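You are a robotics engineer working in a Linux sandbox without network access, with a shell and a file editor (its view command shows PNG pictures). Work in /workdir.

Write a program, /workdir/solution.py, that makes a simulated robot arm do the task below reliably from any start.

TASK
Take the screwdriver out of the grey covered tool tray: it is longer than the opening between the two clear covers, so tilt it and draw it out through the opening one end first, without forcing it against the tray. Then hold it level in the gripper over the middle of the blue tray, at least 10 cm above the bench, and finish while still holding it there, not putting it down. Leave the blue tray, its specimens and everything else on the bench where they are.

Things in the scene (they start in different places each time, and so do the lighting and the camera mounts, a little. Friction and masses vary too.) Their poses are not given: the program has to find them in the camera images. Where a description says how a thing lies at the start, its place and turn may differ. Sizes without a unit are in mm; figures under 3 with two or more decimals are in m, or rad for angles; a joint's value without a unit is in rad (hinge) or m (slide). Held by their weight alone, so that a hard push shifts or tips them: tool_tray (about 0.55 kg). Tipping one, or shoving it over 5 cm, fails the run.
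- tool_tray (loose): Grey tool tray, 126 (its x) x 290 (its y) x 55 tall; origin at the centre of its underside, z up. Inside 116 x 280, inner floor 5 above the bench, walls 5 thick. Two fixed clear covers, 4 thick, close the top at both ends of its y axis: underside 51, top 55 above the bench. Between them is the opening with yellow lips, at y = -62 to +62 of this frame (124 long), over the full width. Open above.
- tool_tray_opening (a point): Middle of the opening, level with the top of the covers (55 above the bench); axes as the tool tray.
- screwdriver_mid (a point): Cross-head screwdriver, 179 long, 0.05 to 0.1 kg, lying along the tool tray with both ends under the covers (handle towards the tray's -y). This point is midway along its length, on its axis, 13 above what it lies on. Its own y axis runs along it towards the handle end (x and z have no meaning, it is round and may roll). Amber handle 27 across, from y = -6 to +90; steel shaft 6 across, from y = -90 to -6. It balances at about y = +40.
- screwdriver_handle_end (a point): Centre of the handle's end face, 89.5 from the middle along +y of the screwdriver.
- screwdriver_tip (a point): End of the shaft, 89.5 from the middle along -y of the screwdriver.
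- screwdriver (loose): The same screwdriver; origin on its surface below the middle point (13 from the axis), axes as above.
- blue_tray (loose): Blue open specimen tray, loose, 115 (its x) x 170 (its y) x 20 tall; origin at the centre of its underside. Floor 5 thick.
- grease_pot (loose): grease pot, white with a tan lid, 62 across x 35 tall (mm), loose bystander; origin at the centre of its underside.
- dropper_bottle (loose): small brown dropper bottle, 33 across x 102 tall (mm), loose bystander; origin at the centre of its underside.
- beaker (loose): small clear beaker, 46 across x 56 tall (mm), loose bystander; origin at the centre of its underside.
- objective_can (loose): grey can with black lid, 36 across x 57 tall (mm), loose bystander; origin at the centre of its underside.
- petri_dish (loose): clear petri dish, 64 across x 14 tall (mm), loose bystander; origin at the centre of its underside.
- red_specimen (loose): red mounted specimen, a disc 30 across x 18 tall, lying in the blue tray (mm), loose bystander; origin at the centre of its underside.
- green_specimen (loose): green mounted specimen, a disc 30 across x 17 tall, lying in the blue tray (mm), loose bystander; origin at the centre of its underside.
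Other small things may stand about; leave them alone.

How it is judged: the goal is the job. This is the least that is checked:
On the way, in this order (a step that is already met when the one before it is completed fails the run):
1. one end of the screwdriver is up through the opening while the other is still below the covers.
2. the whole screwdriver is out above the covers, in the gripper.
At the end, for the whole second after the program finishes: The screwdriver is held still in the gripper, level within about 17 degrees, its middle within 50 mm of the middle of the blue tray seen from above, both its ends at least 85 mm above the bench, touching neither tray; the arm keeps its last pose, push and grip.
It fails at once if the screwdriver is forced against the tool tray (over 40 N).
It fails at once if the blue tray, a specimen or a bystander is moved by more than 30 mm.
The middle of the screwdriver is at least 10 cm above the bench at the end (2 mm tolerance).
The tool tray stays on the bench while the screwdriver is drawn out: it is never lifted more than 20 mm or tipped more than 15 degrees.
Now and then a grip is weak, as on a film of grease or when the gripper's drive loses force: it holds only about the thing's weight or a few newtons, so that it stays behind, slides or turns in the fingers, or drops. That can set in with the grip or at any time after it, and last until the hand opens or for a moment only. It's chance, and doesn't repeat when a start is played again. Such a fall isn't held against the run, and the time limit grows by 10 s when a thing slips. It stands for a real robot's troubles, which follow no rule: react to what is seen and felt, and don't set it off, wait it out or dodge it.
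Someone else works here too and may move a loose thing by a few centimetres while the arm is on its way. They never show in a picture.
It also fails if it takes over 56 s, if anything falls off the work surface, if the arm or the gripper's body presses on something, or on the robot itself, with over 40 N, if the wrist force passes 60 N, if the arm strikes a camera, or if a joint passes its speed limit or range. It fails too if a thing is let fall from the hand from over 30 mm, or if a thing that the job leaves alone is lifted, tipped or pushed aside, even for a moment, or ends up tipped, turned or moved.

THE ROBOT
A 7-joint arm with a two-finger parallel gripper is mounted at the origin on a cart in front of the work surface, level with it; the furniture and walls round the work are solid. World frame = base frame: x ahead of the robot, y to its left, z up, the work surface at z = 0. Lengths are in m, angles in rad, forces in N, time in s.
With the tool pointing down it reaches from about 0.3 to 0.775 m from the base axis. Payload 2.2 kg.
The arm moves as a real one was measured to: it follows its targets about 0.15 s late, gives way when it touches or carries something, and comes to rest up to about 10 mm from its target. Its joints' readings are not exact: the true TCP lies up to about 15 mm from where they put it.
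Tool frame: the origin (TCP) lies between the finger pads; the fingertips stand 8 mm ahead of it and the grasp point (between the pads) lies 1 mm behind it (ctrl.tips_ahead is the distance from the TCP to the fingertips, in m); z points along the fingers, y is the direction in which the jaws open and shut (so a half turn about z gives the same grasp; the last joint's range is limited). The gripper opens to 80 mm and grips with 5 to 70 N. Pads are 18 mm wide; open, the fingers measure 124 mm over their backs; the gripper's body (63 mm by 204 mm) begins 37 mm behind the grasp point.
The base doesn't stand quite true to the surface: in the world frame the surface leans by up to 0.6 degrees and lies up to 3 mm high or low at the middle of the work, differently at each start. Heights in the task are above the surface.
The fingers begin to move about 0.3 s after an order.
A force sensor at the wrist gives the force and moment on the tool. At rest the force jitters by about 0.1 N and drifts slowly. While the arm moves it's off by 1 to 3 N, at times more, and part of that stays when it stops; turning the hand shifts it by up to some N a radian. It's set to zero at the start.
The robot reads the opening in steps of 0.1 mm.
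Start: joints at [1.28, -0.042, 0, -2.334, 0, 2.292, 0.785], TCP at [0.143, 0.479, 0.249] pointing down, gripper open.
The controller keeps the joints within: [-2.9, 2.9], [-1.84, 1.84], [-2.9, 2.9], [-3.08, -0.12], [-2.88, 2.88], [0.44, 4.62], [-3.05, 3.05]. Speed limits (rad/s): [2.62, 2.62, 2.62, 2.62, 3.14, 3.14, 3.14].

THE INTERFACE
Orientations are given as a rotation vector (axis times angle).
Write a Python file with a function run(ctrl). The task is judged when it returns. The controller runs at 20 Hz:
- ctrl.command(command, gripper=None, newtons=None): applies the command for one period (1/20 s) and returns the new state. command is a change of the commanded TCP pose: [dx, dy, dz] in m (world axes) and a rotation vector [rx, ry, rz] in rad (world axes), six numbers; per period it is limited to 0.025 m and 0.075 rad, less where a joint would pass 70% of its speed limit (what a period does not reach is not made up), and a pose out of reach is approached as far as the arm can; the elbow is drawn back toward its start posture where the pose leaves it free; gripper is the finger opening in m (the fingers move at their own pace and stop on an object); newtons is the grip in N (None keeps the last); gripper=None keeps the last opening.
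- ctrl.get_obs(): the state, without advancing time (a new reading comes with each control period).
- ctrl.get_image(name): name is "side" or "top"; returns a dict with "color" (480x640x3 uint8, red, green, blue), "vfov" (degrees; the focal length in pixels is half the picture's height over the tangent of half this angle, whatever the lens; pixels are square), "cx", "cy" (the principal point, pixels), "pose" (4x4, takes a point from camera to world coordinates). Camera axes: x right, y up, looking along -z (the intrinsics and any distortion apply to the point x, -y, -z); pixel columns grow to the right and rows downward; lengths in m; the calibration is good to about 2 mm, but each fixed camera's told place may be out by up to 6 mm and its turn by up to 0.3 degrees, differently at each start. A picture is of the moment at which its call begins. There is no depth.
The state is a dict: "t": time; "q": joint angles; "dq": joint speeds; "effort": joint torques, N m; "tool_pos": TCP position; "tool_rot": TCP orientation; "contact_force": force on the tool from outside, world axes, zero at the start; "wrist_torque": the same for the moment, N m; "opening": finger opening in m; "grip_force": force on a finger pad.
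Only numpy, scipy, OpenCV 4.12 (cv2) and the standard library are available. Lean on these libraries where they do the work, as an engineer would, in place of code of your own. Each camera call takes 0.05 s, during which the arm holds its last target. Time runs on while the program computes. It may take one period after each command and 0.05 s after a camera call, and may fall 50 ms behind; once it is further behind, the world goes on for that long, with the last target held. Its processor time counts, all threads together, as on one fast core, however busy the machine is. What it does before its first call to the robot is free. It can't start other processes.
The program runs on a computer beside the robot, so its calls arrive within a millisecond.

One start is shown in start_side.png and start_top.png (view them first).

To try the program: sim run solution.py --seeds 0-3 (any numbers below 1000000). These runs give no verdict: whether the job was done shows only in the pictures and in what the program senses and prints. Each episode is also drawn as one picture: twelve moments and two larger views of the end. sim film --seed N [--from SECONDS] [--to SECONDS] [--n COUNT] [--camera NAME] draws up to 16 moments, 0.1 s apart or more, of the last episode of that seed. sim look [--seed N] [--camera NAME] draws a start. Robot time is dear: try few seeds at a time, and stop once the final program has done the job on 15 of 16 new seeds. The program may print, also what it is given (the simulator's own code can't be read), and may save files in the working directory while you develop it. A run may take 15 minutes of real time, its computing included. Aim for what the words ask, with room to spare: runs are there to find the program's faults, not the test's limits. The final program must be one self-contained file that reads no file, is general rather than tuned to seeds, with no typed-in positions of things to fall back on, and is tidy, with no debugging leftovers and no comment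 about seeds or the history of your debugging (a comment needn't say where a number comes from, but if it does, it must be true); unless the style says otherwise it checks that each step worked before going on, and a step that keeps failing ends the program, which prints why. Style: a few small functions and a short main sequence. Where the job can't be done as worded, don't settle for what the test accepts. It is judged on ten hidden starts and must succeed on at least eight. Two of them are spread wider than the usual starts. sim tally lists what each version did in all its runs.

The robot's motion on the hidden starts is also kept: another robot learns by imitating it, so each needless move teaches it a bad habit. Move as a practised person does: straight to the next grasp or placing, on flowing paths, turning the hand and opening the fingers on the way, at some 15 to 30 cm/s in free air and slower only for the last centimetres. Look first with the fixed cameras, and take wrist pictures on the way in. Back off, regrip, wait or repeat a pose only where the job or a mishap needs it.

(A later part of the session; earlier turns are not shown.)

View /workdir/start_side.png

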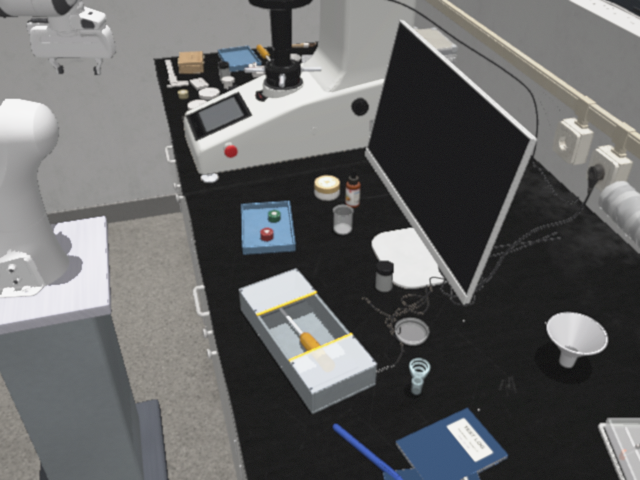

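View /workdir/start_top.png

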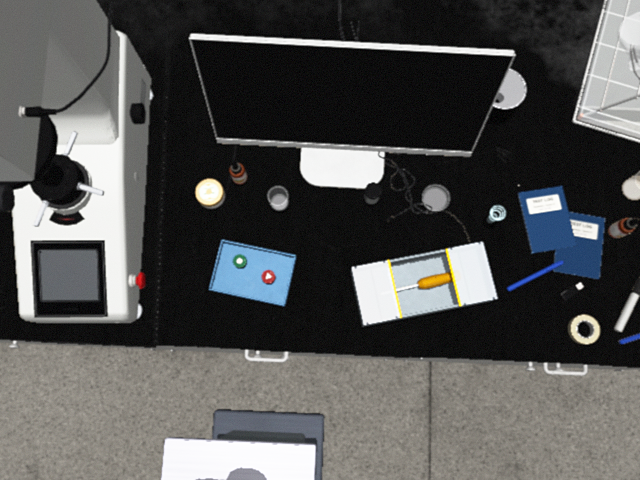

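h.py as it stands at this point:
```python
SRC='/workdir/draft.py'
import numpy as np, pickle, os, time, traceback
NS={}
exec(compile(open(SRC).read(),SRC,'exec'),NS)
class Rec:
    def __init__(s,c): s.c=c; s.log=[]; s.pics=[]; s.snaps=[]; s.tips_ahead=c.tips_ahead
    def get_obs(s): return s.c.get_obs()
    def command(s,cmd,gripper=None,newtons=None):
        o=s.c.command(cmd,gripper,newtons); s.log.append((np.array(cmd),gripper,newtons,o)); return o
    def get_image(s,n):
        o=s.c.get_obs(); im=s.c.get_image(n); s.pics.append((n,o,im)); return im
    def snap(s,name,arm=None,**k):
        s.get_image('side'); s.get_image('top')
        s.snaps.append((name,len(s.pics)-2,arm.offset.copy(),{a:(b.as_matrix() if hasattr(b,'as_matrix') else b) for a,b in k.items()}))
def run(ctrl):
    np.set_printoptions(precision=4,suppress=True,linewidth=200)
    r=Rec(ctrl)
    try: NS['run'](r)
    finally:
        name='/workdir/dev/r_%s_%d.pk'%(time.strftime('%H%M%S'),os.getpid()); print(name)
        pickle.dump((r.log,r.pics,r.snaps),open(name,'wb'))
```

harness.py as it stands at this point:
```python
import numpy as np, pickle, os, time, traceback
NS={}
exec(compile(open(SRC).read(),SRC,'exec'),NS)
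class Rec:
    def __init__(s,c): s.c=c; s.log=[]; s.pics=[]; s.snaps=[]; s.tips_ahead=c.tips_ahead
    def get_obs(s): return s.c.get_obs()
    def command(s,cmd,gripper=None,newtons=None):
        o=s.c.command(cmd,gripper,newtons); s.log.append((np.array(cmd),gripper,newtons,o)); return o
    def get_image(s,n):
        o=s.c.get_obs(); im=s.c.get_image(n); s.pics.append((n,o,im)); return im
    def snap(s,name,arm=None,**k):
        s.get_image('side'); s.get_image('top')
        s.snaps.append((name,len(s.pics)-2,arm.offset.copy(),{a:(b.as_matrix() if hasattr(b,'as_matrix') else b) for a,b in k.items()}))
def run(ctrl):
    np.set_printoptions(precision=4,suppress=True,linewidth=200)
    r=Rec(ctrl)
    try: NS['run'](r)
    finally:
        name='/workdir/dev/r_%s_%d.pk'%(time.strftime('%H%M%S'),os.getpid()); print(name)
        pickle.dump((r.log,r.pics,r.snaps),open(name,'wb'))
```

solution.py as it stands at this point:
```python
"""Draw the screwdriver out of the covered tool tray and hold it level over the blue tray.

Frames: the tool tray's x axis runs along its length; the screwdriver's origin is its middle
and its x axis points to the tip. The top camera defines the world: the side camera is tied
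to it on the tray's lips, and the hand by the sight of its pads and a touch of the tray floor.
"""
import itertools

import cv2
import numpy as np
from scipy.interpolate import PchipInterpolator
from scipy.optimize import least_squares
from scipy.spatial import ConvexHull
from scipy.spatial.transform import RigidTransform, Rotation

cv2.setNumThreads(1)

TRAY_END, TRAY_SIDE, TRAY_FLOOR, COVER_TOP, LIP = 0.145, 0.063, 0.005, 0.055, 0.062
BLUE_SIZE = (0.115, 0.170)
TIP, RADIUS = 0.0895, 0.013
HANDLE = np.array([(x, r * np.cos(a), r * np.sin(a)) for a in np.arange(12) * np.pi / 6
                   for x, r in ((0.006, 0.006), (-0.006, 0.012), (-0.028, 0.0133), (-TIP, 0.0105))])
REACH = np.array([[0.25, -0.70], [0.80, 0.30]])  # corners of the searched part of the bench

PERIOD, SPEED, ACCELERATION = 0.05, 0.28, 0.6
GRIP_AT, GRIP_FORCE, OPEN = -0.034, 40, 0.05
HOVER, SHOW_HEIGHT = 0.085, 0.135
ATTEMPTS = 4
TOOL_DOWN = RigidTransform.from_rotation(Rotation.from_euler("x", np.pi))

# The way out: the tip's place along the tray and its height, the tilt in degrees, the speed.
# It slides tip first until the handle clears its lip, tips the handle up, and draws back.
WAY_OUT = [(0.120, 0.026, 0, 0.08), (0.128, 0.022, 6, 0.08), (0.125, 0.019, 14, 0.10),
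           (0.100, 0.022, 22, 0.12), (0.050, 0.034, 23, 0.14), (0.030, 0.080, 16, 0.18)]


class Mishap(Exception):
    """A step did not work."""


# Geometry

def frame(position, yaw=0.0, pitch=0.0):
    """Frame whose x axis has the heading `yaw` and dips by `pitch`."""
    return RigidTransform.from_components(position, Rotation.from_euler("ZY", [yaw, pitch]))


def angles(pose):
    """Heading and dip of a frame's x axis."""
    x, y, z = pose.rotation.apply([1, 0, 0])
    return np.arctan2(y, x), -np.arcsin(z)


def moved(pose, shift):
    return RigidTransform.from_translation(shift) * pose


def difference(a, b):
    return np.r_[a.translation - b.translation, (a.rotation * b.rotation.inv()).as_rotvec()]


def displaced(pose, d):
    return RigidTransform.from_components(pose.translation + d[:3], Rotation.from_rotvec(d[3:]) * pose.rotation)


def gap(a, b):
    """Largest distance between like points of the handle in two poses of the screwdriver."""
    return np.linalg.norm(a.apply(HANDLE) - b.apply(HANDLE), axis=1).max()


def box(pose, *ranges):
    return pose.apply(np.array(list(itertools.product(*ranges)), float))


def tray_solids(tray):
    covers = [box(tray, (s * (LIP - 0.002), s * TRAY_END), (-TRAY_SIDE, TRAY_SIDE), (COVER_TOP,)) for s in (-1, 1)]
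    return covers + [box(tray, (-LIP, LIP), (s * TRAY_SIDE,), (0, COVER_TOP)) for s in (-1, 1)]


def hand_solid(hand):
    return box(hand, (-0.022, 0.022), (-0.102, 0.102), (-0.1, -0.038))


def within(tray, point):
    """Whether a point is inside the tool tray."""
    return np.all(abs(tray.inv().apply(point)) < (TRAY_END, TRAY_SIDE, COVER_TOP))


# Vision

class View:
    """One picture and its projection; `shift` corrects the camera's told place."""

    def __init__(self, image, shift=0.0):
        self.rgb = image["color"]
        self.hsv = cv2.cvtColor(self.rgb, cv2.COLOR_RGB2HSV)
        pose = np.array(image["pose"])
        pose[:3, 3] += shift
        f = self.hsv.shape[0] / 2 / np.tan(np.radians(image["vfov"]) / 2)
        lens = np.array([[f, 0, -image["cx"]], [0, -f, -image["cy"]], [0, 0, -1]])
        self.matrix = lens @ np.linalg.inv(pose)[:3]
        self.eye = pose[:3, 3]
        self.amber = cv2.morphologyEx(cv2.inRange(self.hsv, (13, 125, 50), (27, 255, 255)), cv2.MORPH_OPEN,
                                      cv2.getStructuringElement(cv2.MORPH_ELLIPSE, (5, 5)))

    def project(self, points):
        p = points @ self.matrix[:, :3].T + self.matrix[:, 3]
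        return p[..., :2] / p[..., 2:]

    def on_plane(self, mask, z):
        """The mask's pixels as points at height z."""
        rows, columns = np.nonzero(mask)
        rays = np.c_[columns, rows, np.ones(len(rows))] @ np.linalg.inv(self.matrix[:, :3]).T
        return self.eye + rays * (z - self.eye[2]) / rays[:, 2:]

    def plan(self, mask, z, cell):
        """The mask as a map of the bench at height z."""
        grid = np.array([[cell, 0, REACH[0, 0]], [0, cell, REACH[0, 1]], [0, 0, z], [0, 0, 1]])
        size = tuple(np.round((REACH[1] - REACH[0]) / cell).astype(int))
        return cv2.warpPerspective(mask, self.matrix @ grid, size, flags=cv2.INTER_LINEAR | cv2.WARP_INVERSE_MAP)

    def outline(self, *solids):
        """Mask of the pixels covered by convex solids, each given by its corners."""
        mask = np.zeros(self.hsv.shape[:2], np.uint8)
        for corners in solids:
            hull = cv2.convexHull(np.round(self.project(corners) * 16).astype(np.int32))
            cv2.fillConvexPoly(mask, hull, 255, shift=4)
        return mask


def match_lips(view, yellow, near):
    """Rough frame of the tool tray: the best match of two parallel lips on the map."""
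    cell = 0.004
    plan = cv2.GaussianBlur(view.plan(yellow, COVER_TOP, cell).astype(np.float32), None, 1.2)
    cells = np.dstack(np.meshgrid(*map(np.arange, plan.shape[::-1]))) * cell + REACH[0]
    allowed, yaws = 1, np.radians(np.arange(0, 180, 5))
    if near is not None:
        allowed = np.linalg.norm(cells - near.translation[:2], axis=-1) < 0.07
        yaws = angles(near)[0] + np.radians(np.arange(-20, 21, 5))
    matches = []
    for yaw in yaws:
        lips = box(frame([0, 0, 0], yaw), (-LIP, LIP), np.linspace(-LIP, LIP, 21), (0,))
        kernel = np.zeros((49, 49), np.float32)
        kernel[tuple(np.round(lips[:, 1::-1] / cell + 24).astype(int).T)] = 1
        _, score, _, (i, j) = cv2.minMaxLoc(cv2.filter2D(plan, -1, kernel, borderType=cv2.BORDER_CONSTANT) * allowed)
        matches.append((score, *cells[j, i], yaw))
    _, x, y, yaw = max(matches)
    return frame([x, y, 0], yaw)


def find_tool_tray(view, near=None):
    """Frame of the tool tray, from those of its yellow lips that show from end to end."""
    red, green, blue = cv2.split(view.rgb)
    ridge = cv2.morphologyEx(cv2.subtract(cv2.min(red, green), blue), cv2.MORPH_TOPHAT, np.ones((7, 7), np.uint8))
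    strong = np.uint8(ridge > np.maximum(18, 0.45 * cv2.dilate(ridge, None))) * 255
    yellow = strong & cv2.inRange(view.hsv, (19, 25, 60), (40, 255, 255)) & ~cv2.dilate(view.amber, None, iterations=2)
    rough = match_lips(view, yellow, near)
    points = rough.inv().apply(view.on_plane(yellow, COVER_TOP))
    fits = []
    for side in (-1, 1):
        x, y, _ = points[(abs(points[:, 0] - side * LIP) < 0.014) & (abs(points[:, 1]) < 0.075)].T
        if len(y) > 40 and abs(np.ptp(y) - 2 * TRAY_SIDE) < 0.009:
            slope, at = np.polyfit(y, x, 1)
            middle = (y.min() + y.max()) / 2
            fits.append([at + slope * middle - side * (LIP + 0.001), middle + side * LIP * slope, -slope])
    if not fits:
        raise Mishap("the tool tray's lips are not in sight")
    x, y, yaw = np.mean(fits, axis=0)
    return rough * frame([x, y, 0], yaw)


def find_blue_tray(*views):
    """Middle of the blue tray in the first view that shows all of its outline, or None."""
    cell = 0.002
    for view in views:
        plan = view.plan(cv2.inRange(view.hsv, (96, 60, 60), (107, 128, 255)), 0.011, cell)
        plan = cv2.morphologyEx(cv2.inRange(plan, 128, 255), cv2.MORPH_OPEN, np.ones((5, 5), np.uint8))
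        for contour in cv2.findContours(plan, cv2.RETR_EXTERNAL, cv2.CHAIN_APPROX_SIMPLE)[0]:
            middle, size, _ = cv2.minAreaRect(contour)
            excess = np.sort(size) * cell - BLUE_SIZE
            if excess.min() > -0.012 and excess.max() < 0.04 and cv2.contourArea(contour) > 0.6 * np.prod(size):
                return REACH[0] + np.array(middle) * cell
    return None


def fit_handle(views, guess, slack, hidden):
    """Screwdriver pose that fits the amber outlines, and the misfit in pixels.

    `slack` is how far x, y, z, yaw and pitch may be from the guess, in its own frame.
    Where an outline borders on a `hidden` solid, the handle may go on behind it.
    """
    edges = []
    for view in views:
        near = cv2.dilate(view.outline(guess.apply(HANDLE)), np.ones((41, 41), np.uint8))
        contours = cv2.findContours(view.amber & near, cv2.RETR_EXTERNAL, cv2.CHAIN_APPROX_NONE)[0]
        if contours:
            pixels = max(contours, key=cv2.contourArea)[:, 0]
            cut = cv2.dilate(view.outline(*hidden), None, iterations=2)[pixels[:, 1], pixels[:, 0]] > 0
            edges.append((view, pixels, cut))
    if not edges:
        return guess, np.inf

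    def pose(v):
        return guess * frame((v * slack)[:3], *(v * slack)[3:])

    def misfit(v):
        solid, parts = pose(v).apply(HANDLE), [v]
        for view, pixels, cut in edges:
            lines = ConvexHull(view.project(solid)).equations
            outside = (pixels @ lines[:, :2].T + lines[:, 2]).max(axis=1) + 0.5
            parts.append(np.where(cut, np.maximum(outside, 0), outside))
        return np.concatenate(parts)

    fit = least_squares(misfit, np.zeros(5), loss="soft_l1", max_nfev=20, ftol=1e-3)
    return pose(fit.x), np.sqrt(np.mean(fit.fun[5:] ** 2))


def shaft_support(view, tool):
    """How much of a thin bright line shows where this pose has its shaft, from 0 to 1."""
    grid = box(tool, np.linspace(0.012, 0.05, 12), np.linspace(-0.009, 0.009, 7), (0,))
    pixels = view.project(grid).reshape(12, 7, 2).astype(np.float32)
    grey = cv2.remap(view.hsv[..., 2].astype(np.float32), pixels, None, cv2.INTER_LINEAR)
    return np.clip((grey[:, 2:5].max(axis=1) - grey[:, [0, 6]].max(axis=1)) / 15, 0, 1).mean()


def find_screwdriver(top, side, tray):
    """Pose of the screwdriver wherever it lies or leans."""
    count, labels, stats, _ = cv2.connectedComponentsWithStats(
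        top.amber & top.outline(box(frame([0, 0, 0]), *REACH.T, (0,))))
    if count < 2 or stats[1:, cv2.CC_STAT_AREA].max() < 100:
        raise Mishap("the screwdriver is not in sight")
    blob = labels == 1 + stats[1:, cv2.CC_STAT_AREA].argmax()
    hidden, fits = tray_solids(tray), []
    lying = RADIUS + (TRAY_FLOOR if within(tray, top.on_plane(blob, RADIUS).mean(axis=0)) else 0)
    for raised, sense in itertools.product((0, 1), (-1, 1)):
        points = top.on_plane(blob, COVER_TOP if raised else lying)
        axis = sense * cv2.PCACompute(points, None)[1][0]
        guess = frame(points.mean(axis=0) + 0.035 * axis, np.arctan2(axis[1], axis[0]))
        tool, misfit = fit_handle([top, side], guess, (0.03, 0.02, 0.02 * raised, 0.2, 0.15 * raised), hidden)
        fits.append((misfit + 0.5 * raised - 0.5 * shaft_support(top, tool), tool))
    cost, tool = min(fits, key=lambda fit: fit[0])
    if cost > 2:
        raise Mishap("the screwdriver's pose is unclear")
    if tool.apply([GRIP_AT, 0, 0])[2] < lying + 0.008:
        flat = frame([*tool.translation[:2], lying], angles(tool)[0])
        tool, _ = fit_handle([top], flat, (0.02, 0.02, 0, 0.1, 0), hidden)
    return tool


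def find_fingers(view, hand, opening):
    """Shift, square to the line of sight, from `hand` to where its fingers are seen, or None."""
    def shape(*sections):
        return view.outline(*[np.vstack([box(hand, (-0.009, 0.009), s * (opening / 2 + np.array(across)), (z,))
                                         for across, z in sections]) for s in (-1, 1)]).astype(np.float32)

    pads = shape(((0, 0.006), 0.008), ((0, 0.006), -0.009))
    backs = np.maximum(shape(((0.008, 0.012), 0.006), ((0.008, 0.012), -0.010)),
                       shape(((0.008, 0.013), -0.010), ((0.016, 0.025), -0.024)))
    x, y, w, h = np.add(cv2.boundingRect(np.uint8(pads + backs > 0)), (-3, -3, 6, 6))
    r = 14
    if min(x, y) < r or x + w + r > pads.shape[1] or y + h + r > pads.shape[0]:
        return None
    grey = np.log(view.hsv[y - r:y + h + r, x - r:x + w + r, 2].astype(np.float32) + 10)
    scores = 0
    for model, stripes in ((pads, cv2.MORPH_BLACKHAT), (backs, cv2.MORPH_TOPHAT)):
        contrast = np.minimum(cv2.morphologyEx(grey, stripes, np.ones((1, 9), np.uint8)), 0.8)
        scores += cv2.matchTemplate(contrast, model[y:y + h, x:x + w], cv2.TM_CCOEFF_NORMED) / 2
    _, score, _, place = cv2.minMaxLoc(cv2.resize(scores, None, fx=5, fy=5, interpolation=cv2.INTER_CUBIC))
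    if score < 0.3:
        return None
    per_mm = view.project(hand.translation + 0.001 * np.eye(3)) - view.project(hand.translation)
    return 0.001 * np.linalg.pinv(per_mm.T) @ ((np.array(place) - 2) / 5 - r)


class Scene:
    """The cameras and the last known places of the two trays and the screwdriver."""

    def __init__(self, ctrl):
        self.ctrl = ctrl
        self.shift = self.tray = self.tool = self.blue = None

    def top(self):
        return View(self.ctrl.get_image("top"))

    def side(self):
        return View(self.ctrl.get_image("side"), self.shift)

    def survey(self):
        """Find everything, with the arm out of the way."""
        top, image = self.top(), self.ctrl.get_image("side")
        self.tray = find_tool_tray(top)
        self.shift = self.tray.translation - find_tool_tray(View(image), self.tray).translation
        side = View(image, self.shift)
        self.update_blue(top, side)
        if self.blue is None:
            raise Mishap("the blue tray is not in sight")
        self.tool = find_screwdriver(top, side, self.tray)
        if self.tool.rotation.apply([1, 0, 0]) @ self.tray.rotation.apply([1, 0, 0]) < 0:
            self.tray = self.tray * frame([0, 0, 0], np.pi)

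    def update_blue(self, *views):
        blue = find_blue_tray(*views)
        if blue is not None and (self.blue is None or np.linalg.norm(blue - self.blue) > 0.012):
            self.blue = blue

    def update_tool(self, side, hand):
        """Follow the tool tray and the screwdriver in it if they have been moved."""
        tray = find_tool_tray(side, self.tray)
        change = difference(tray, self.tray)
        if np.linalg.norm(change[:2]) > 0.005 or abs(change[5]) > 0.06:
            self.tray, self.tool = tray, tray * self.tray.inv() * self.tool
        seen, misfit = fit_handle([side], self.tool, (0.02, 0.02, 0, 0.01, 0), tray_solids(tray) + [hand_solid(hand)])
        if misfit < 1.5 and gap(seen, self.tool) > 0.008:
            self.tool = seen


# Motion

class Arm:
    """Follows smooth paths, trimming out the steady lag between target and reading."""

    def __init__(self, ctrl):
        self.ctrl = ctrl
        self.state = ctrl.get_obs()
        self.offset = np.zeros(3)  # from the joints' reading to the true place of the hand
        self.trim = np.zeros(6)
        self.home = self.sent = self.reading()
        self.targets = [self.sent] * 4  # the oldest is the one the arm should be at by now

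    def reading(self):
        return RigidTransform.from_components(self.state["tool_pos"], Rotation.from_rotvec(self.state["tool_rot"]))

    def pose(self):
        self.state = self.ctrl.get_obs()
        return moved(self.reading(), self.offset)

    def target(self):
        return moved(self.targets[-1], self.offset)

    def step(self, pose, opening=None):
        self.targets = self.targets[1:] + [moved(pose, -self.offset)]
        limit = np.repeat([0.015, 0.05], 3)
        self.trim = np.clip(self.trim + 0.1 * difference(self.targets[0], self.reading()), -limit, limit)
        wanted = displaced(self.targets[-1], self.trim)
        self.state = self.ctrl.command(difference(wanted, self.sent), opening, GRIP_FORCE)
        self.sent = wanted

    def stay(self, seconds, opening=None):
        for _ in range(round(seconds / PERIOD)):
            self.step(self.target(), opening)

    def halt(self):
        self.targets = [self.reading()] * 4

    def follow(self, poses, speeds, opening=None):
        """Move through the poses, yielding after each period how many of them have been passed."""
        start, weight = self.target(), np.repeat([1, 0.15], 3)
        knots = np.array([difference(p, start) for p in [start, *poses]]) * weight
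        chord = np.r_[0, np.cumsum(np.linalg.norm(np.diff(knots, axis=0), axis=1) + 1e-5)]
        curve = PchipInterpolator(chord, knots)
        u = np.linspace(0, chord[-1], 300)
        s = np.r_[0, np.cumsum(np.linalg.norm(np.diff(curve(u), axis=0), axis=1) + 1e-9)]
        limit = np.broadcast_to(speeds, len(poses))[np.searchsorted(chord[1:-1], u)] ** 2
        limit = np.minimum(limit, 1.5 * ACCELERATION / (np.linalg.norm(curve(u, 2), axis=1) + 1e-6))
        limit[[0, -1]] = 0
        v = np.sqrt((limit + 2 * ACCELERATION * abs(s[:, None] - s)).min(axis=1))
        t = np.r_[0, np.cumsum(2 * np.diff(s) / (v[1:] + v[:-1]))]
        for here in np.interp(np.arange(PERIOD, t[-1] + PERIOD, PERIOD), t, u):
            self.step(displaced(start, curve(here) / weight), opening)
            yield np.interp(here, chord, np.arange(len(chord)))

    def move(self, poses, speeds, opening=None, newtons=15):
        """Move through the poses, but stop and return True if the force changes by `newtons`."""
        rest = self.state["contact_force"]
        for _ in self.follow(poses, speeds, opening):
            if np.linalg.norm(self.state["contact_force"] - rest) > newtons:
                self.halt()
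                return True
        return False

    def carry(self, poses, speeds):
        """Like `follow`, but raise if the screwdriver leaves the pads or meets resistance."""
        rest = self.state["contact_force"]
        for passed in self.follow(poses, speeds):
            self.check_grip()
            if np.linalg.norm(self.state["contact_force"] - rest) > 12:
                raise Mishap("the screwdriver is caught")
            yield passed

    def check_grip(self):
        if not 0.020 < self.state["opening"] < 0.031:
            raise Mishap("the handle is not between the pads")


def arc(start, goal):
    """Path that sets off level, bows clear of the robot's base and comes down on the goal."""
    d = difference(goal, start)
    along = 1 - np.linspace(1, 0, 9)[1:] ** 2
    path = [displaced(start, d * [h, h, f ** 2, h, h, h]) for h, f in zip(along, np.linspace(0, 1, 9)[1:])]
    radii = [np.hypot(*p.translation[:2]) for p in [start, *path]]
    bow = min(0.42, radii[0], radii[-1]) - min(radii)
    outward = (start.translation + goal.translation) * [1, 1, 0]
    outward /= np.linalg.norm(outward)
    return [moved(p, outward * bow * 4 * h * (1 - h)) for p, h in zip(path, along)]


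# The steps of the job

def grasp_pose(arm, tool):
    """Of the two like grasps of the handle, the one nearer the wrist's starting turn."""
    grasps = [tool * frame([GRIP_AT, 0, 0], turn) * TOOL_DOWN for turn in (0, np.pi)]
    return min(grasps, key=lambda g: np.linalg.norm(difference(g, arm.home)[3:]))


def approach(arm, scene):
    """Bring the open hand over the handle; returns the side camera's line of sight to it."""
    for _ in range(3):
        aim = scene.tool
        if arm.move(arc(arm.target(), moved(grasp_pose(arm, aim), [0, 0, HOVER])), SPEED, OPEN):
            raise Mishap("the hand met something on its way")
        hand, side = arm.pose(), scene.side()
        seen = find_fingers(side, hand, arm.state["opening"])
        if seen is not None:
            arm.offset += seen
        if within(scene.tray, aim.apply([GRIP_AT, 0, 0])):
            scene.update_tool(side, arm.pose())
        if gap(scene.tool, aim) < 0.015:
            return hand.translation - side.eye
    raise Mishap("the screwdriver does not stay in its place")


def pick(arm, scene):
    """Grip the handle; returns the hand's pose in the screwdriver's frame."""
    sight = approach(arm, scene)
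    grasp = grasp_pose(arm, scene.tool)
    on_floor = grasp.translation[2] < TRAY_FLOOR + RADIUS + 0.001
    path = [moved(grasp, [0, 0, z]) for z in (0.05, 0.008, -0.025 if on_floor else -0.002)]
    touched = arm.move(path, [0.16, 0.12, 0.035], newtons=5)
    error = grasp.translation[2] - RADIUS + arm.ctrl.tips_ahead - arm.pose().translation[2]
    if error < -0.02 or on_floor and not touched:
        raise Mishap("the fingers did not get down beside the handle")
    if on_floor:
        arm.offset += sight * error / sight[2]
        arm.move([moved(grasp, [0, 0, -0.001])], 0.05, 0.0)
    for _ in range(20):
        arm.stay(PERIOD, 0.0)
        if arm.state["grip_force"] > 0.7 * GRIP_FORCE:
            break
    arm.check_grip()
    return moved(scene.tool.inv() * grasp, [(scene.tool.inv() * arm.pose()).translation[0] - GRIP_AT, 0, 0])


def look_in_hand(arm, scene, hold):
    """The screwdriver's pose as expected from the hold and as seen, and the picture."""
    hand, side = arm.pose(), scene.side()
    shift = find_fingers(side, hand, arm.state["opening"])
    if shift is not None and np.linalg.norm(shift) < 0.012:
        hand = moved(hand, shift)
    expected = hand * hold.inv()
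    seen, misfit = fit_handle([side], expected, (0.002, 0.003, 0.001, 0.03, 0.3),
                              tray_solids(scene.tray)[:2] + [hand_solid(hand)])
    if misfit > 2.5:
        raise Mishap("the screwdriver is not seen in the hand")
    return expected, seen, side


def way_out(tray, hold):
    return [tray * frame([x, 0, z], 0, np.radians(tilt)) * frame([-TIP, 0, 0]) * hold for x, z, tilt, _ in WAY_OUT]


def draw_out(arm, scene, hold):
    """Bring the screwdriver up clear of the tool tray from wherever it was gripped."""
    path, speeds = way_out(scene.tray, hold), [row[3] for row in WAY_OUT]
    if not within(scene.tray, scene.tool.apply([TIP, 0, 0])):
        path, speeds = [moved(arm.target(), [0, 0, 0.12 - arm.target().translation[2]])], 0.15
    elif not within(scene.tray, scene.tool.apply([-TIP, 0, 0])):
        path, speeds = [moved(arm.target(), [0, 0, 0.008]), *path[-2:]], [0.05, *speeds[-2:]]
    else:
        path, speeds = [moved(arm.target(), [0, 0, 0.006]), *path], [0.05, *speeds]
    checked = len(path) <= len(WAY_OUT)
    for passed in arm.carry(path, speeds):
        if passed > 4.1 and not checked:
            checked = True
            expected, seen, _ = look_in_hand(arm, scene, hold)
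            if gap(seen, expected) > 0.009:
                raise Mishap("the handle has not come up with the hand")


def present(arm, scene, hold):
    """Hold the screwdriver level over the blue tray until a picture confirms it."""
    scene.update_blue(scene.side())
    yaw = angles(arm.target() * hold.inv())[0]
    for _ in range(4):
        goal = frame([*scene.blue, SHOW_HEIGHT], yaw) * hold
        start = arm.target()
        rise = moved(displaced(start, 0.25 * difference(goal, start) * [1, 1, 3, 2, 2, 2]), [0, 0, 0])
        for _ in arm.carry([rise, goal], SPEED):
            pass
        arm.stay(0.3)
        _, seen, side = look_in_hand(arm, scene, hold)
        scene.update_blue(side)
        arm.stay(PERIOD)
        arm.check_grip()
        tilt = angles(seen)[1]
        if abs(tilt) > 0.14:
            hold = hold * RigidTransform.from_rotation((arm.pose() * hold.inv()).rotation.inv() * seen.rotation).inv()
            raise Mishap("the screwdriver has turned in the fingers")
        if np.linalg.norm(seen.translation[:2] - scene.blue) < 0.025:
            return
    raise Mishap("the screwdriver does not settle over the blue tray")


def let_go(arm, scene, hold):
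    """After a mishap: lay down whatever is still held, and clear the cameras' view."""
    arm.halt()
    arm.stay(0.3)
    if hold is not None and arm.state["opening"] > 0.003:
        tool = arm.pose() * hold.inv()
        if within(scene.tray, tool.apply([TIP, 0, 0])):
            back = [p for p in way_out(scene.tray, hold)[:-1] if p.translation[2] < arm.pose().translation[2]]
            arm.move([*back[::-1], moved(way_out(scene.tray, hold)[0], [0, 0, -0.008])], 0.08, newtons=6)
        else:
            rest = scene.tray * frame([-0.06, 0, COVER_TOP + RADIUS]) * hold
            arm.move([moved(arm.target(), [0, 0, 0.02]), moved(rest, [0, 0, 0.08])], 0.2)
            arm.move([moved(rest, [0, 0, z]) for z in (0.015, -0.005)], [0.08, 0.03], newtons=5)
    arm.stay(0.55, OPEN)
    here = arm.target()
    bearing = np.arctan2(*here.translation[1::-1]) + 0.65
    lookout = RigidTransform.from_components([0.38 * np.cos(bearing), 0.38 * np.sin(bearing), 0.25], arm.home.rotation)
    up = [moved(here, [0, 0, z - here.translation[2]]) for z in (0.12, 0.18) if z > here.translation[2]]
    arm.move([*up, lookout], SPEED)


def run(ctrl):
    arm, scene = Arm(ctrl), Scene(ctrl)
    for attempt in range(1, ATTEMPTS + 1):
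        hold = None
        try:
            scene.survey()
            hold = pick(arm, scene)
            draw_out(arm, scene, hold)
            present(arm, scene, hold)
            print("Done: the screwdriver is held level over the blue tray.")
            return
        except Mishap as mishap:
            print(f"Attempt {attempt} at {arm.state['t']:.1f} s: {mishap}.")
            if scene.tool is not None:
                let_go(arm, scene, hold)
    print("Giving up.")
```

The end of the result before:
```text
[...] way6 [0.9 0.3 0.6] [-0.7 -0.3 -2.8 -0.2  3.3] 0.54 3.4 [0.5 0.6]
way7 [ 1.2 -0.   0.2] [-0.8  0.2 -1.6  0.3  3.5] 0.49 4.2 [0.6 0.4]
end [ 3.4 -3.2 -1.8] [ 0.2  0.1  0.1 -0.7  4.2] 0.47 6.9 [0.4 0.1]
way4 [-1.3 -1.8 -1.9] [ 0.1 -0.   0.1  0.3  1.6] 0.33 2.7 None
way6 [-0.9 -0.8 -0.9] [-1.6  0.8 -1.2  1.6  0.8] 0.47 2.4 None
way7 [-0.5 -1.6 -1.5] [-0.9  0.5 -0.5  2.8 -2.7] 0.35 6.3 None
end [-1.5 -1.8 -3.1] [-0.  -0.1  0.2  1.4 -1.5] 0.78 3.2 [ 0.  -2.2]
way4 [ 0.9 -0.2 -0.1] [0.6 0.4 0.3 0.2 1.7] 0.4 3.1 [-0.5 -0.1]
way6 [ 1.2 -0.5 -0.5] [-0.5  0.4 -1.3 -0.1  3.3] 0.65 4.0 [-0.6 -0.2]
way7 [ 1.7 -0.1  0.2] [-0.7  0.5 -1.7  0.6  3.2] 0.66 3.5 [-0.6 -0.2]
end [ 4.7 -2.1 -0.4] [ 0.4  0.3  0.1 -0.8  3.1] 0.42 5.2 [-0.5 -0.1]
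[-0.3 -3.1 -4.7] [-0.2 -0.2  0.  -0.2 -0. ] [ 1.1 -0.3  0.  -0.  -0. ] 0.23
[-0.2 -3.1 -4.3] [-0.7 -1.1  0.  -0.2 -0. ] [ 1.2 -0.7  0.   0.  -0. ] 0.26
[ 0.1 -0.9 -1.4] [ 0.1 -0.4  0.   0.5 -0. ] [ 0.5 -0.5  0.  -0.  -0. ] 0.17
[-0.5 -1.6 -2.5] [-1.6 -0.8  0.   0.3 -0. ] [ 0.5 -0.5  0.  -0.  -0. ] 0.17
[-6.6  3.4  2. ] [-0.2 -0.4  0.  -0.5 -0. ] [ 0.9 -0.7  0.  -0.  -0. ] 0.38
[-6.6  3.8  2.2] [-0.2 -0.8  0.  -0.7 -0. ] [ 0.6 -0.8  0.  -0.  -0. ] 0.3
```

```bash
cd /workdir; python3 - <<'E'
s=open('solution.py').read()
a=s.index("# The steps of the job")
s=s[:a]+'''# The steps of the job

def grasp_pose(arm, scene):
    """Grasp of the handle that is nearer the wrist's starting turn and spares the tray's walls."""
    grasps = [scene.tool * frame([GRIP_AT, 0, 0], turn) * TOOL_DOWN for turn in (0, np.pi)]
    grasp = min(grasps, key=lambda g: np.linalg.norm(difference(g, arm.home)[3:]))
    if within(scene.tray, grasp.translation):
        across = scene.tray.inv().apply(grasp.translation)[1]
        grasp = moved(grasp, scene.tray.rotation.apply([0, np.clip(across, -0.008, 0.008) - across, 0]))
    return grasp


def approach(arm, scene):
    """Bring the open hand over the handle; returns the side camera's line of sight to it."""
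    for _ in range(3):
        aim = scene.tool
        if arm.move(arc(arm.target(), moved(grasp_pose(arm, scene), [0, 0, HOVER])), SPEED, OPEN):
            raise Mishap("the hand met something on its way")
        hand, side = arm.pose(), scene.side()
        arm.offset += find_fingers(side, hand, arm.state["opening"])
        if within(scene.tray, aim.translation) and abs(angles(aim)[1]) < 0.01:
            scene.update_tool(side, arm.pose())
        if gap(scene.tool, aim) < 0.015:
            return hand.translation - side.eye
    raise Mishap("the screwdriver does not stay in its place")


def pick(arm, scene):
    """Grip the handle. Where it lies on a floor, a light touch of that floor gives the height."""
    sight = approach(arm, scene)
    grasp = grasp_pose(arm, scene)
    on_floor = grasp.translation[2] < TRAY_FLOOR + RADIUS + 0.001
    path = [moved(grasp, [0, 0, z]) for z in (0.05, 0.008, -0.03 if on_floor else -0.002)]
    touched = arm.move(path, [0.16, 0.12, 0.035], newtons=6)
    error = grasp.translation[2] - RADIUS + arm.ctrl.tips_ahead - arm.pose().translation[2]
    if error < -0.02 or (on_floor and not touched):
        raise Mishap("the fingers did not get down beside the handle")
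    if on_floor:
        arm.offset += sight * error / sight[2]
        arm.move([moved(arm.target(), [0, 0, 0.003]), moved(grasp, [0, 0, -0.001])], 0.06, 0.0)
    for _ in range(20):
        arm.stay(PERIOD, 0.0)
        if arm.state["grip_force"] > 0.7 * GRIP_FORCE:
            break
    arm.check_grip()
    place = scene.tool.inv().apply(arm.pose().translation) * [1, 0, 1]
    arm.hold = RigidTransform.from_components(place, (scene.tool.inv() * grasp).rotation)


def look_in_hand(arm, scene):
    """The hold as the side camera sees it; the same picture updates the blue tray's place."""
    hand, side = arm.pose(), scene.side()
    scene.update_blue(side)
    shift = find_fingers(side, hand, arm.state["opening"])
    if np.linalg.norm(shift) < 0.012:
        hand = moved(hand, shift)
    seen, misfit = fit_handle([side], hand * arm.hold.inv(), (0.002, 0.003, 0.001, 0.03, 0.3),
                              tray_solids(scene.tray)[:2] + [hand_solid(hand)])
    if misfit > 2.5:
        raise Mishap("the screwdriver is not seen in the hand")
    return seen.inv() * hand


def hand_path(arm, scene, way):
    """Hand poses and speeds that take the screwdriver along a way through the tool tray."""
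    poses = [scene.tray * frame([x, 0, z], 0, np.radians(tilt)) * frame([-TIP, 0, 0]) * arm.hold
             for x, z, tilt, _ in way]
    return poses, [speed for *_, speed in way]


def raise_handle(arm, scene):
    """Slide the screwdriver until the handle clears its cover, and tip the handle up."""
    poses, speeds = hand_path(arm, scene, WAY_UP)
    arm.carry([moved(arm.target(), [0, 0, 0.005]), *poses], [0.05, *speeds])
    if gap(look_in_hand(arm, scene).inv(), arm.hold.inv()) > 0.011:
        raise Mishap("the handle has not come up with the hand")


def way_clear(arm, scene):
    """Hand poses and speeds that lift a fallen screwdriver clear, its low end through the opening."""
    low, high = sorted(scene.tool.apply([[-TIP, 0, 0], [TIP, 0, 0]]), key=lambda end: end[2])
    covered = max(0, abs(scene.tray.inv().apply(low)[0]) - 0.04) if within(scene.tray, low) else 0
    drawn = moved(arm.target(), (high - low) * covered / np.linalg.norm((high - low)[:2]) + [0, 0, 0.005])
    return [drawn, moved(drawn, [0, 0, max(0.04, 0.12 - drawn.translation[2])])], [0.08, 0.15]


def over_blue_tray(arm, scene, hand):
    """Pose near `hand`'s turn that holds the screwdriver level over the blue tray."""
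    return frame([*scene.blue, SHOW_HEIGHT], angles(hand * arm.hold.inv())[0]) * arm.hold


def draw_out(arm, scene):
    """Take the screwdriver out and, levelling it on the way, across to the blue tray."""
    if all(within(scene.tray, scene.tool.apply([end, 0, 0])) for end in (-TIP, TIP)):
        raise_handle(arm, scene)
        poses, speeds = hand_path(arm, scene, WAY_OUT)
    else:
        poses, speeds = way_clear(arm, scene)
    goal = over_blue_tray(arm, scene, poses[-1])
    clear = displaced(poses[-1], difference(goal, poses[-1]) * [0.2, 0.2, 0.9, 0.7, 0.7, 0.7])
    arm.carry([*poses, clear, goal], [*speeds, SPEED, SPEED])


def confirm(arm, scene):
    """See that the screwdriver is level over the blue tray's middle, and correct it if not."""
    first = arm.hold
    for _ in range(4):
        arm.stay(0.3)
        arm.hold = look_in_hand(arm, scene)
        arm.stay(PERIOD)
        arm.check_grip()
        tool = arm.pose() * arm.hold.inv()
        if abs(angles(tool)[1]) < 0.15 and np.linalg.norm(tool.translation[:2] - scene.blue) < 0.022:
            return
        if (arm.hold.rotation * first.rotation.inv()).magnitude() > 0.45:
            raise Mishap("the screwdriver has swung round in the fingers")
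        arm.carry([over_blue_tray(arm, scene, arm.target())], 0.12)
    raise Mishap("the screwdriver does not settle over the blue tray")


def lay_down(arm, scene):
    """Lower a badly held screwdriver back onto the tool tray's floor or, once out, onto a cover."""
    hand = arm.pose()
    if within(scene.tray, (hand * arm.hold.inv()).apply([TIP, 0, 0])):
        poses, _ = hand_path(arm, scene, WAY_UP + WAY_OUT)
        below = [p for p in poses[::-1] if p.translation[2] < hand.translation[2]]
        arm.move([*below, moved(poses[0], [0, 0, -0.008])], 0.08, newtons=6)
    else:
        rest = scene.tray * frame([-0.06, 0, COVER_TOP + RADIUS]) * arm.hold
        arm.move([moved(hand, [0, 0, 0.02]), moved(rest, [0, 0, 0.07])], 0.2)
        arm.move([moved(rest, [0, 0, z]) for z in (0.015, -0.01)], [0.08, 0.03], newtons=5)


def back_off(arm, scene):
    """After a mishap, free the hand and take it out of the cameras' way."""
    arm.halt()
    arm.stay(0.25)
    if arm.hold is not None and arm.state["opening"] > 0.003:
        lay_down(arm, scene)
    if arm.state["opening"] > 0.003:
        arm.stay(0.55, OPEN)
    arm.hold = None
    x, y, z = arm.target().translation
    bearing = min(np.arctan2(y, x) + 0.65, 1.2)
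    lookout = RigidTransform.from_components([0.38 * np.cos(bearing), 0.38 * np.sin(bearing), 0.25], arm.home.rotation)
    up = [moved(arm.target(), [0, 0, height - z]) for height in (0.10, 0.17) if height > z]
    arm.move([*up, lookout], SPEED)


def run(ctrl):
    arm, scene = Arm(ctrl), Scene(ctrl)
    for attempt in range(1, ATTEMPTS + 1):
        try:
            scene.survey()
            pick(arm, scene)
            draw_out(arm, scene)
            confirm(arm, scene)
            print("Done: the screwdriver is held level over the blue tray.")
            return
        except Mishap as mishap:
            print(f"Attempt {attempt} failed at {arm.state['t']:.1f} s: {mishap}.")
            if scene.tool is not None:
                back_off(arm, scene)
    print("Giving up.")
'''
a=s.index("# The way out"); b=s.index("class Mishap")
s=s[:a]+'''# Ways through the tool tray: the tip's place along it, its height, the tilt in degrees, the speed.
WAY_UP = [(0.120, 0.026, 0, 0.08), (0.128, 0.022, 6, 0.08), (0.125, 0.019, 14, 0.12)]
WAY_OUT = [(0.100, 0.022, 22, 0.14), (0.050, 0.034, 23, 0.16), (0.030, 0.080, 16, 0.18)]


'''+s[b:]
s=s.replace('''to where its fingers are seen, or None."""''','''to where its fingers are seen.

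    It is zero if they don't show clearly, side by side.
    """''')
s=s.replace('''    if min(x, y) < r or x + w + r > pads.shape[1] or y + h + r > pads.shape[0]:
        return None
''','''    sight = hand.inv().apply(view.eye)
    if abs(sight[1]) > abs(sight[0]) or min(x, y, pads.shape[1] - x - w, pads.shape[0] - y - h) < r:
        return np.zeros(3)
''')
s=s.replace('''    if score < 0.3:
        return None''','''    if score < 0.35:
        return np.zeros(3)''')
s=s.replace('''        self.trim = np.zeros(6)
''','''        self.hold = None  # the hand's pose in the frame of the gripped screwdriver
        self.trim = np.zeros(6)
''')
s=s.replace('''"""Like `follow`, but raise if the screwdriver leaves the pads or meets resistance."""''','''"""Move through the poses, but raise if the handle leaves the pads or meets resistance."""''')
s=s.replace("for passed in self.follow(poses, speeds):","for _ in self.follow(poses, speeds):").replace("            yield passed\n","")
s=s.replace("yield np.interp(here, chord, np.arange(len(chord)))","yield").replace("yielding after each period how many of them have been passed","yielding after each period")
open('solution.py','w').write(s)
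E
cat > harness.py <<'E'
import numpy as np, pickle, os, time, types
M=types.ModuleType('sol')
exec(compile(open('/workdir/solution.py').read(),'solution.py','exec'),M.__dict__)
def fmt(T): return np.r_[T.translation*1e3,np.degrees(M.angles(T))]
class Rec:
    def __init__(s,c): s.c=c; s.log=[]; s.pics=[]; s.tips_ahead=c.tips_ahead; s.phase=None; s.n=0; s.force=0; s.done=False
    def get_obs(s): return s.c.get_obs()
    def command(s,cmd,gripper=None,newtons=None):
        s.n+=1
        if FAULT and not s.done and s.phase==FAULT[0] and s.n>=FAULT[1]: s.done=True; s.force=FAULT[2]
        if s.force: 
            s.force-=1; gripper=0.031 if s.force else 0.0
        o=s.c.command(cmd,gripper,newtons); s.log.append((np.array(cmd),gripper,newtons,o,s.phase)); return o
    def get_image(s,n):
        o=s.c.get_obs(); im=s.c.get_image(n); s.pics.append((n,o,im)); return im
def run(ctrl):
    np.set_printoptions(precision=1,suppress=True,linewidth=200)
    r=Rec(ctrl)
    def wrap(name,after=None,phase=True,owner=M):
        f=getattr(owner,name)
        def g(*a,**k):
            old=r.phase
            if phase: r.phase=name; r.n=0
            try: v=f(*a,**k)
            finally:
                if phase: r.phase=old; r.n=0
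            if after: print('%5.1f'%r.log[-1][3]['t'] if r.log else '  0.0',name,*after(v,*a))
            return v
        setattr(owner,name,g)
    wrap('survey',lambda v,s:(fmt(s.tray),'tool',fmt(s.tray.inv()*s.tool),'blue',s.blue*1e3),False,M.Scene)
    wrap('approach',lambda v,a,s:(fmt(s.tray),'tool',fmt(s.tray.inv()*s.tool),'off',a.offset*1e3))
    wrap('pick',lambda v,a,s:('off',a.offset*1e3,'hold',a.hold.translation*1e3,'open %.1f'%(a.state['opening']*1e3)))
    wrap('look_in_hand',lambda v,a,s:(fmt(a.hold*v.inv()),'gap %.1f'%(1e3*M.gap(v.inv(),a.hold.inv())),'tool',fmt(a.pose()*v.inv()),'blue',s.blue*1e3),False)
    for n in ('raise_handle','draw_out','confirm','lay_down','back_off'): wrap(n)
    try: M.run(r)
    finally:
        held=[(o['t'],o['grip_force'],o['opening'],np.linalg.norm(o['contact_force'])) for c,g,n,o,p in r.log if p in('raise_handle','draw_out','confirm')]
        if held:
            h=np.array(held); w=h[h[:,1]<30]
            print('  carried: max F %.1f, opening %.1f..%.1f'%(h[:,3].max(),h[:,2].min()*1e3,h[:,2].max()*1e3), 'WEAK %.1f-%.1f s, %.1f N'%(w[0,0],w[-1,0],np.median(w[:,1])) if len(w) else '')
        r.get_image('top'); r.get_image('side')
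        name='/workdir/dev/r_%s_%d.pk'%(time.strftime('%H%M%S'),os.getpid()); print(name)
        pickle.dump((r.log,r.pics),open(name,'wb'))
E
(echo "FAULT=None"; cat harness.py) > h.py; sim run h.py --seeds 3-10
```

```text
seed 3: ran (11.96 s, 0.16 s of it while the program computed)
  peaks (forces smoothed over 0.04 s; joint_speed as a share of its limit): {'wrist_N': 9.03, 'joint_speed': 0.34}
  printed:
      0.0 survey [ 441.6 -367.7    0.    92.6   -0. ] tool [-3.7  4.2 18.   0.  -0. ] blue [515.4 -78.1]
      4.4 approach [ 441.6 -367.7    0.    92.6   -0. ] tool [-3.7  4.2 18.   0.  -0. ] off [-2.   0.2 -0.2]
      6.2 pick off [-1.4  2.8 -2.8] hold [-36.6   0.   -4.4] open 26.2
      7.4 look_in_hand [ 0.4  0.3  0.1 -1.2 -0.2] gap 2.3 tool [ 438.8 -325.2   41.    91.3   13.7] blue [515.4 -78.1]
     10.5 look_in_hand [ 0.3  0.3  0.1 -1.8  1.5] gap 4.0 tool [513.7 -73.5 136.4  89.8   1.6] blue [515.4 -78.1]
    Done: the screwdriver is held level over the blue tray.
      carried: max F 3.2, opening 26.2..26.7 WEAK 7.0-7.2 s, 7.5 N
    /workdir/dev/r_075212_1473.pk
seed 4: ran (18.47 s, 0.33 s of it while the program computed)
  peaks (forces smoothed over 0.04 s; joint_speed as a share of its limit): {'wrist_N': 14.33, 'joint_speed': 0.53}
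  printed:
      0.0 survey [ 489.8 -114.6    0.    76.3   -0. ] tool [ 5.5 -0.5 18.  -0.7 -0. ] blue [ 584.5 -402.6]
      3.5 approach [ 489.8 -114.6    0.    76.3   -0. ] tool [ 5.5 -0.5 18.  -0.7 -0. ] off [-10.   -1.3  -4.1]
      5.1 pick off [-8.6  5.7 -9.6] hold [-27.3   0.   -5.2] open 26.4
    Attempt 1 failed at 5.7 s: the screwdriver is caught.
      9.0 survey [ 506.  -101.7    0.    77.9   -0. ] tool [ 7.  -1.7 18.  -0.6 -0. ] blue [ 584.5 -402.6]
     11.2 approach [ 506.  -101.7    0.    77.9   -0. ] tool [ 7.  -1.7 18.  -0.6 -0. ] off [ -8.4   4.9 -10.5]
     13.2 pick off [-8.7  3.5 -9.5] hold [-33.4   0.   -4.5] open 26.2
     14.3 look_in_hand [-2.7 -0.1 -9.2  0.1  8.7] gap 10.7 tool [514.6 -63.9  33.4  78.4  22.2] blue [ 584.5 -402.6]
     17.0 look_in_hand [1.9 1.  0.1 0.2 0.9] gap 2.7 tool [ 596.7 -407.1  130.2   78.4   -0.7] blue [ 584.5 -402.6]
    Done: the screwdriver is held level over the blue tray.
      carried: max F 14.6, opening 26.2..26.4 
    /workdir/dev/r_075219_1474.pk
seed 5: ran (28.36 s, 0.51 s of it while the program computed)
  peaks (forces smoothed over 0.04 s; joint_speed as a share of its limit): {'wrist_N': 13.93, 'joint_speed': 0.44}
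  printed:
      0.0 survey [ 431.4 -252.6    0.    82.9   -0. ] tool [ 1.7 -5.3 18.   0.3 -0. ] blue [629.8  29.7]
      4.0 approach [ 431.4 -252.6    0.    82.9   -0. ] tool [ 1.7 -5.3 18.   0.3 -0. ] off [-3.4 -0.  -0.6]
      5.6 pick off [-2.8  4.3 -4.2] hold [-32.7   0.   -5.2] open 26.3
    Attempt 1 failed at 6.2 s: the screwdriver is caught.
      9.6 survey [ 440.6 -232.2    0.    82.7   -0. ] tool [ 6.1 12.2 18.   0.  -0. ] blue [629.8  29.7]
     11.7 approach [ 440.6 -232.2    0.    82.7   -0. ] tool [ 6.1 12.2 18.   0.  -0. ] off [-4.5  5.1 -3.5]
     13.2 pick off [ -1.8  25.1 -20.1] hold [-35.5   0.   -6.4] open 25.8
     14.2 look_in_hand [ -0.6   0.6  -0.5   0.7 -14.8] gap 23.6 tool [ 444.  -191.9   42.1   83.5   -1.2] blue [629.8  29.7]
    Attempt 2 failed at 14.3 s: the handle has not come up with the hand.
     18.4 survey [ 440.2 -233.4    0.    82.5   -0. ] tool [28.8 -2.  18.   1.6 -0. ] blue [629.8  29.7]
     20.5 approach [ 440.2 -233.4    0.    82.5   -0. ] tool [28.8 -2.  18.   1.6 -0. ] off [ -0.8  24.4 -20.8]
     22.8 pick off [-3.8  4.2 -4.3] hold [-54.9   0.   -5.1] open 26.2
     23.8 look_in_hand [ 0.2  0.2  0.1 -0.5  1.2] gap 2.2 tool [ 447.8 -192.6   39.6   82.1   15.2] blue [629.8  29.7]
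     26.9 look_in_hand [-0.1  0.6 -0.  -0.4 -0.9] gap 1.8 tool [636.7  33.4 132.8  81.4  -1.6] blue [629.8  29.7]
    Done: the screwdriver is held level over the blue tray.
      carried: max F 12.5, opening 25.6..26.3 
    /workdir/dev/r_075229_1475.pk
seed 6: ran (19.3 s, 0.35 s of it while the program computed)
  peaks (forces smoothed over 0.04 s; joint_speed as a share of its limit): {'wrist_N': 10.41, 'joint_speed': 0.64}
  printed:
      0.0 survey [441.6  48.6   0.   86.1  -0. ] tool [-8.5  5.4 18.  -3.5 -0. ] blue [ 531.5 -371.7]
      3.0 approach [441.6  48.6   0.   86.1  -0. ] tool [-8.5  5.4 18.  -3.5 -0. ] off [-5.2 -3.5 -6.3]
      4.4 pick off [ -2.7  16.2 -19.3] hold [-35.    0.   -9.6] open 26.2
      5.7 look_in_hand [-1.4  0.7 -6.8  0.1 -6.3] gap 16.8 tool [443.8  89.9  31.5  86.6   7. ] blue [ 531.5 -371.7]
    Attempt 1 failed at 5.8 s: the handle has not come up with the hand.
      9.6 survey [440.2  35.8   0.   82.4  -0. ] tool [33.9  3.5 18.   3.4 -0. ] blue [ 531.5 -371.7]
     11.6 approach [440.2  35.8   0.   82.4  -0. ] tool [33.9  3.5 18.   3.4 -0. ] off [ -1.5  15.5 -20.1]
     13.9 pick off [-3.9 -2.1 -8.7] hold [-33.7   0.   -3. ] open 26.2
     14.8 look_in_hand [-1.7 -0.1 -1.5 -0.5  2.3] gap 3.0 tool [446.1  79.6  37.6  81.9  14.7] blue [ 531.5 -371.7]
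     17.8 look_in_hand [ 0.5  0.6  0.1 -0.3  3. ] gap 5.1 tool [ 542.3 -377.2  128.6   82.5    1.4] blue [ 531.5 -371.7]
    Done: the screwdriver is held level over the blue tray.
      carried: max F 3.4, opening 26.2..26.2 
    /workdir/dev/r_075219_1476.pk
seed 7: ran (11.88 s, 0.23 s of it while the program computed)
  peaks (forces smoothed over 0.04 s; joint_speed as a share of its limit): {'wrist_N': 6.92, 'joint_speed': 0.33}
  printed:
      0.0 survey [ 441.7 -381.2    0.    81.2   -0. ] tool [-4.8  1.  18.  -0.7 -0. ] blue [502.4 -82.3]
      4.5 approach [ 441.7 -381.2    0.    81.2   -0. ] tool [-4.8  1.  18.  -0.7 -0. ] off [ 0.7 -1.6 -1.5]
      6.1 pick off [ 1.6  3.1 -6. ] hold [-36.1   0.   -3.2] open 26.2
      7.3 look_in_hand [-0.4 -0.1 -0.1 -0.6  0.3] gap 1.2 tool [ 447.3 -339.5   40.8   80.5   13.7] blue [502.4 -82.3]
     10.4 look_in_hand [-0.1 -0.3 -0.  -0.8  0.8] gap 1.6 tool [500.9 -77.3 136.4  79.5   0.8] blue [502.4 -82.3]
    Done: the screwdriver is held level over the blue tray.
      carried: max F 3.7, opening 26.2..26.2 
    /workdir/dev/r_075228_1509.pk
seed 8: ran (18.94 s, 0.29 s of it while the program computed)
  peaks (forces smoothed over 0.04 s; joint_speed as a share of its limit): {'wrist_N': 12.71, 'joint_speed': 0.6}
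  printed:
      0.0 survey [474.1 -26.7   0.   99.1  -0. ] tool [-4.8  0.2 18.  -2.8 -0. ] blue [ 532.3 -348.1]
      3.3 approach [474.1 -26.7   0.   99.1  -0. ] tool [-4.8  0.2 18.  -2.8 -0. ] off [-4.3 -2.3 -4.1]
      5.1 pick off [-3.9 -0.1 -5.7] hold [-35.2   0.   -4.9] open 26.3
      6.3 look_in_hand [-5.6 -3.4 -8.6 -4.   7.6] gap 12.0 tool [472.1   8.2  33.5  95.2  20.8] blue [ 532.3 -348.1]
    Attempt 1 failed at 6.3 s: the handle has not come up with the hand.
     10.4 survey [479.7 -27.6   0.  100.4  -0. ] tool [32.7  5.8 18.   0.1 -0. ] blue [ 532.3 -348.1]
     12.3 approach [479.7 -27.6   0.  100.4  -0. ] tool [32.7  5.8 18.   0.1 -0. ] off [-3.4  0.  -5.4]
     13.8 pick off [  0.2  23.8 -22. ] hold [-37.2   0.   -6.8] open 25.9
     14.7 look_in_hand [ 1.  -0.   0.3 -6.4 -1. ] gap 10.4 tool [473.5  16.1  39.1  95.   11.2] blue [ 532.3 -348.1]
     17.4 look_in_hand [ 2.6  0.1  0.2 -8.   4.8] gap 15.6 tool [ 542.1 -350.6  130.9   92.9    3.2] blue [ 532.3 -348.1]
    Done: the screwdriver is held level over the blue tray.
      carried: max F 3.6, opening 25.9..26.3 
    /workdir/dev/r_075248_1517.pk
seed 9: ran (35.58 s, 0.63 s of it while the program computed)
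  peaks (forces smoothed over 0.04 s; joint_speed as a share of its limit): {'wrist_N': 23.16, 'joint_speed': 0.33}
  printed:
      0.0 survey [ 547.3 -309.1    0.    98.7   -0. ] tool [-2.4  1.6 18.  -2.6 -0. ] blue [459.1  47.4]
      4.2 approach [ 547.3 -309.1    0.    98.7   -0. ] tool [-2.4  1.6 18.  -2.6 -0. ] off [ 2.7 -1.  -0.2]
      5.8 pick off [ 5.1  7.3 -7.9] hold [-27.3   0.   -5. ] open 26.4
    Attempt 1 failed at 6.6 s: the screwdriver is caught.
     10.3 survey [ 557.1 -310.7    0.   100.3   -0. ] tool [30.5  9.3 18.  -3.5 -0. ] blue [459.1  47.4]
     12.8 approach [ 557.1 -310.7    0.   100.3   -0. ] tool [30.5  9.3 18.  -3.5 -0. ] off [ 5.9  7.6 -7.4]
     14.2 pick off [ 11.   25.8 -23.8] hold [-16.5   0.   -9.4] open 26.2
     15.1 look_in_hand [ -1.5   3.6  -1.6   0.6 -12.6] gap 21.6 tool [ 550.5 -272.9   35.4  101.7    0.3] blue [459.1  47.4]
    Attempt 2 failed at 15.2 s: the handle has not come up with the hand.
     19.6 survey [ 556.3 -311.6    0.   100.6   -0. ] tool [34.2  5.5 18.  -1.  -0. ] blue [459.1  47.4]
     22.2 approach [ 556.3 -311.6    0.   100.6   -0. ] tool [34.2  5.5 18.  -1.  -0. ] off [ 11.9  24.9 -24.7]
    Attempt 3 failed at 24.6 s: the handle is not between the pads.
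     27.6 survey [ 555.8 -312.     0.   100.6   -0. ] tool [31.4 12.7 18.  -2.3 -0. ] blue [459.1  47.4]
     30.0 approach [ 555.8 -312.     0.   100.6   -0. ] tool [31.4 12.7 18.  -2.3 -0. ] off [ 14.3  33.5 -31.4]
    Attempt 4 failed at 30.8 s: the fingers did not get down beside the handle.
    Giving up.
      carried: max F 9.5, opening 26.1..26.5 WEAK 6.0-6.5 s, 20.4 N
    /workdir/dev/r_075310_1520.pk
seed 10: ran (10.77 s, 0.23 s of it while the program computed)
  peaks (forces smoothed over 0.04 s; joint_speed as a share of its limit): {'wrist_N': 10.86, 'joint_speed': 0.5}
  printed:
      0.0 survey [522.4  -5.4   0.   78.6  -0. ] tool [ 4.2 -5.4 18.   0.6 -0. ] blue [ 534. -463.]
      3.2 approach [522.4  -5.4   0.   78.6  -0. ] tool [ 4.2 -5.4 18.   0.6 -0. ] off [-4.9 -1.8 -4.2]
      5.0 pick off [-3.6  4.6 -8.5] hold [-33.4   0.   -5. ] open 26.2
      6.1 look_in_hand [-0.9 -0.  -0.8 -0.2  1.5] gap 1.9 tool [527.7  37.   40.1  78.6  13.7] blue [ 534. -463.]
      9.3 look_in_hand [ 2.3  0.1  0.2 -0.3  1.1] gap 3.2 tool [ 545.  -467.7  130.5   78.8   -0.4] blue [ 534. -463.]
    Done: the screwdriver is held level over the blue tray.
      carried: max F 3.8, opening 26.2..26.2 
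    /workdir/dev/r_075241_1533.pk
seed 3 drawn, picture: /workdir/pics/film_26_3.png
seed 4 drawn, picture: /workdir/pics/film_26_4.png
seed 5 drawn, picture: /workdir/pics/film_26_5.png
seed 6 drawn, picture: /workdir/pics/film_26_6.png
seed 7 drawn, picture: /workdir/pics/film_26_7.png
seed 8 drawn, picture: /workdir/pics/film_26_8.png
seed 9 drawn, picture: /workdir/pics/film_26_9.png
seed 10 drawn, picture: /workdir/pics/film_26_10.png
8 run
```

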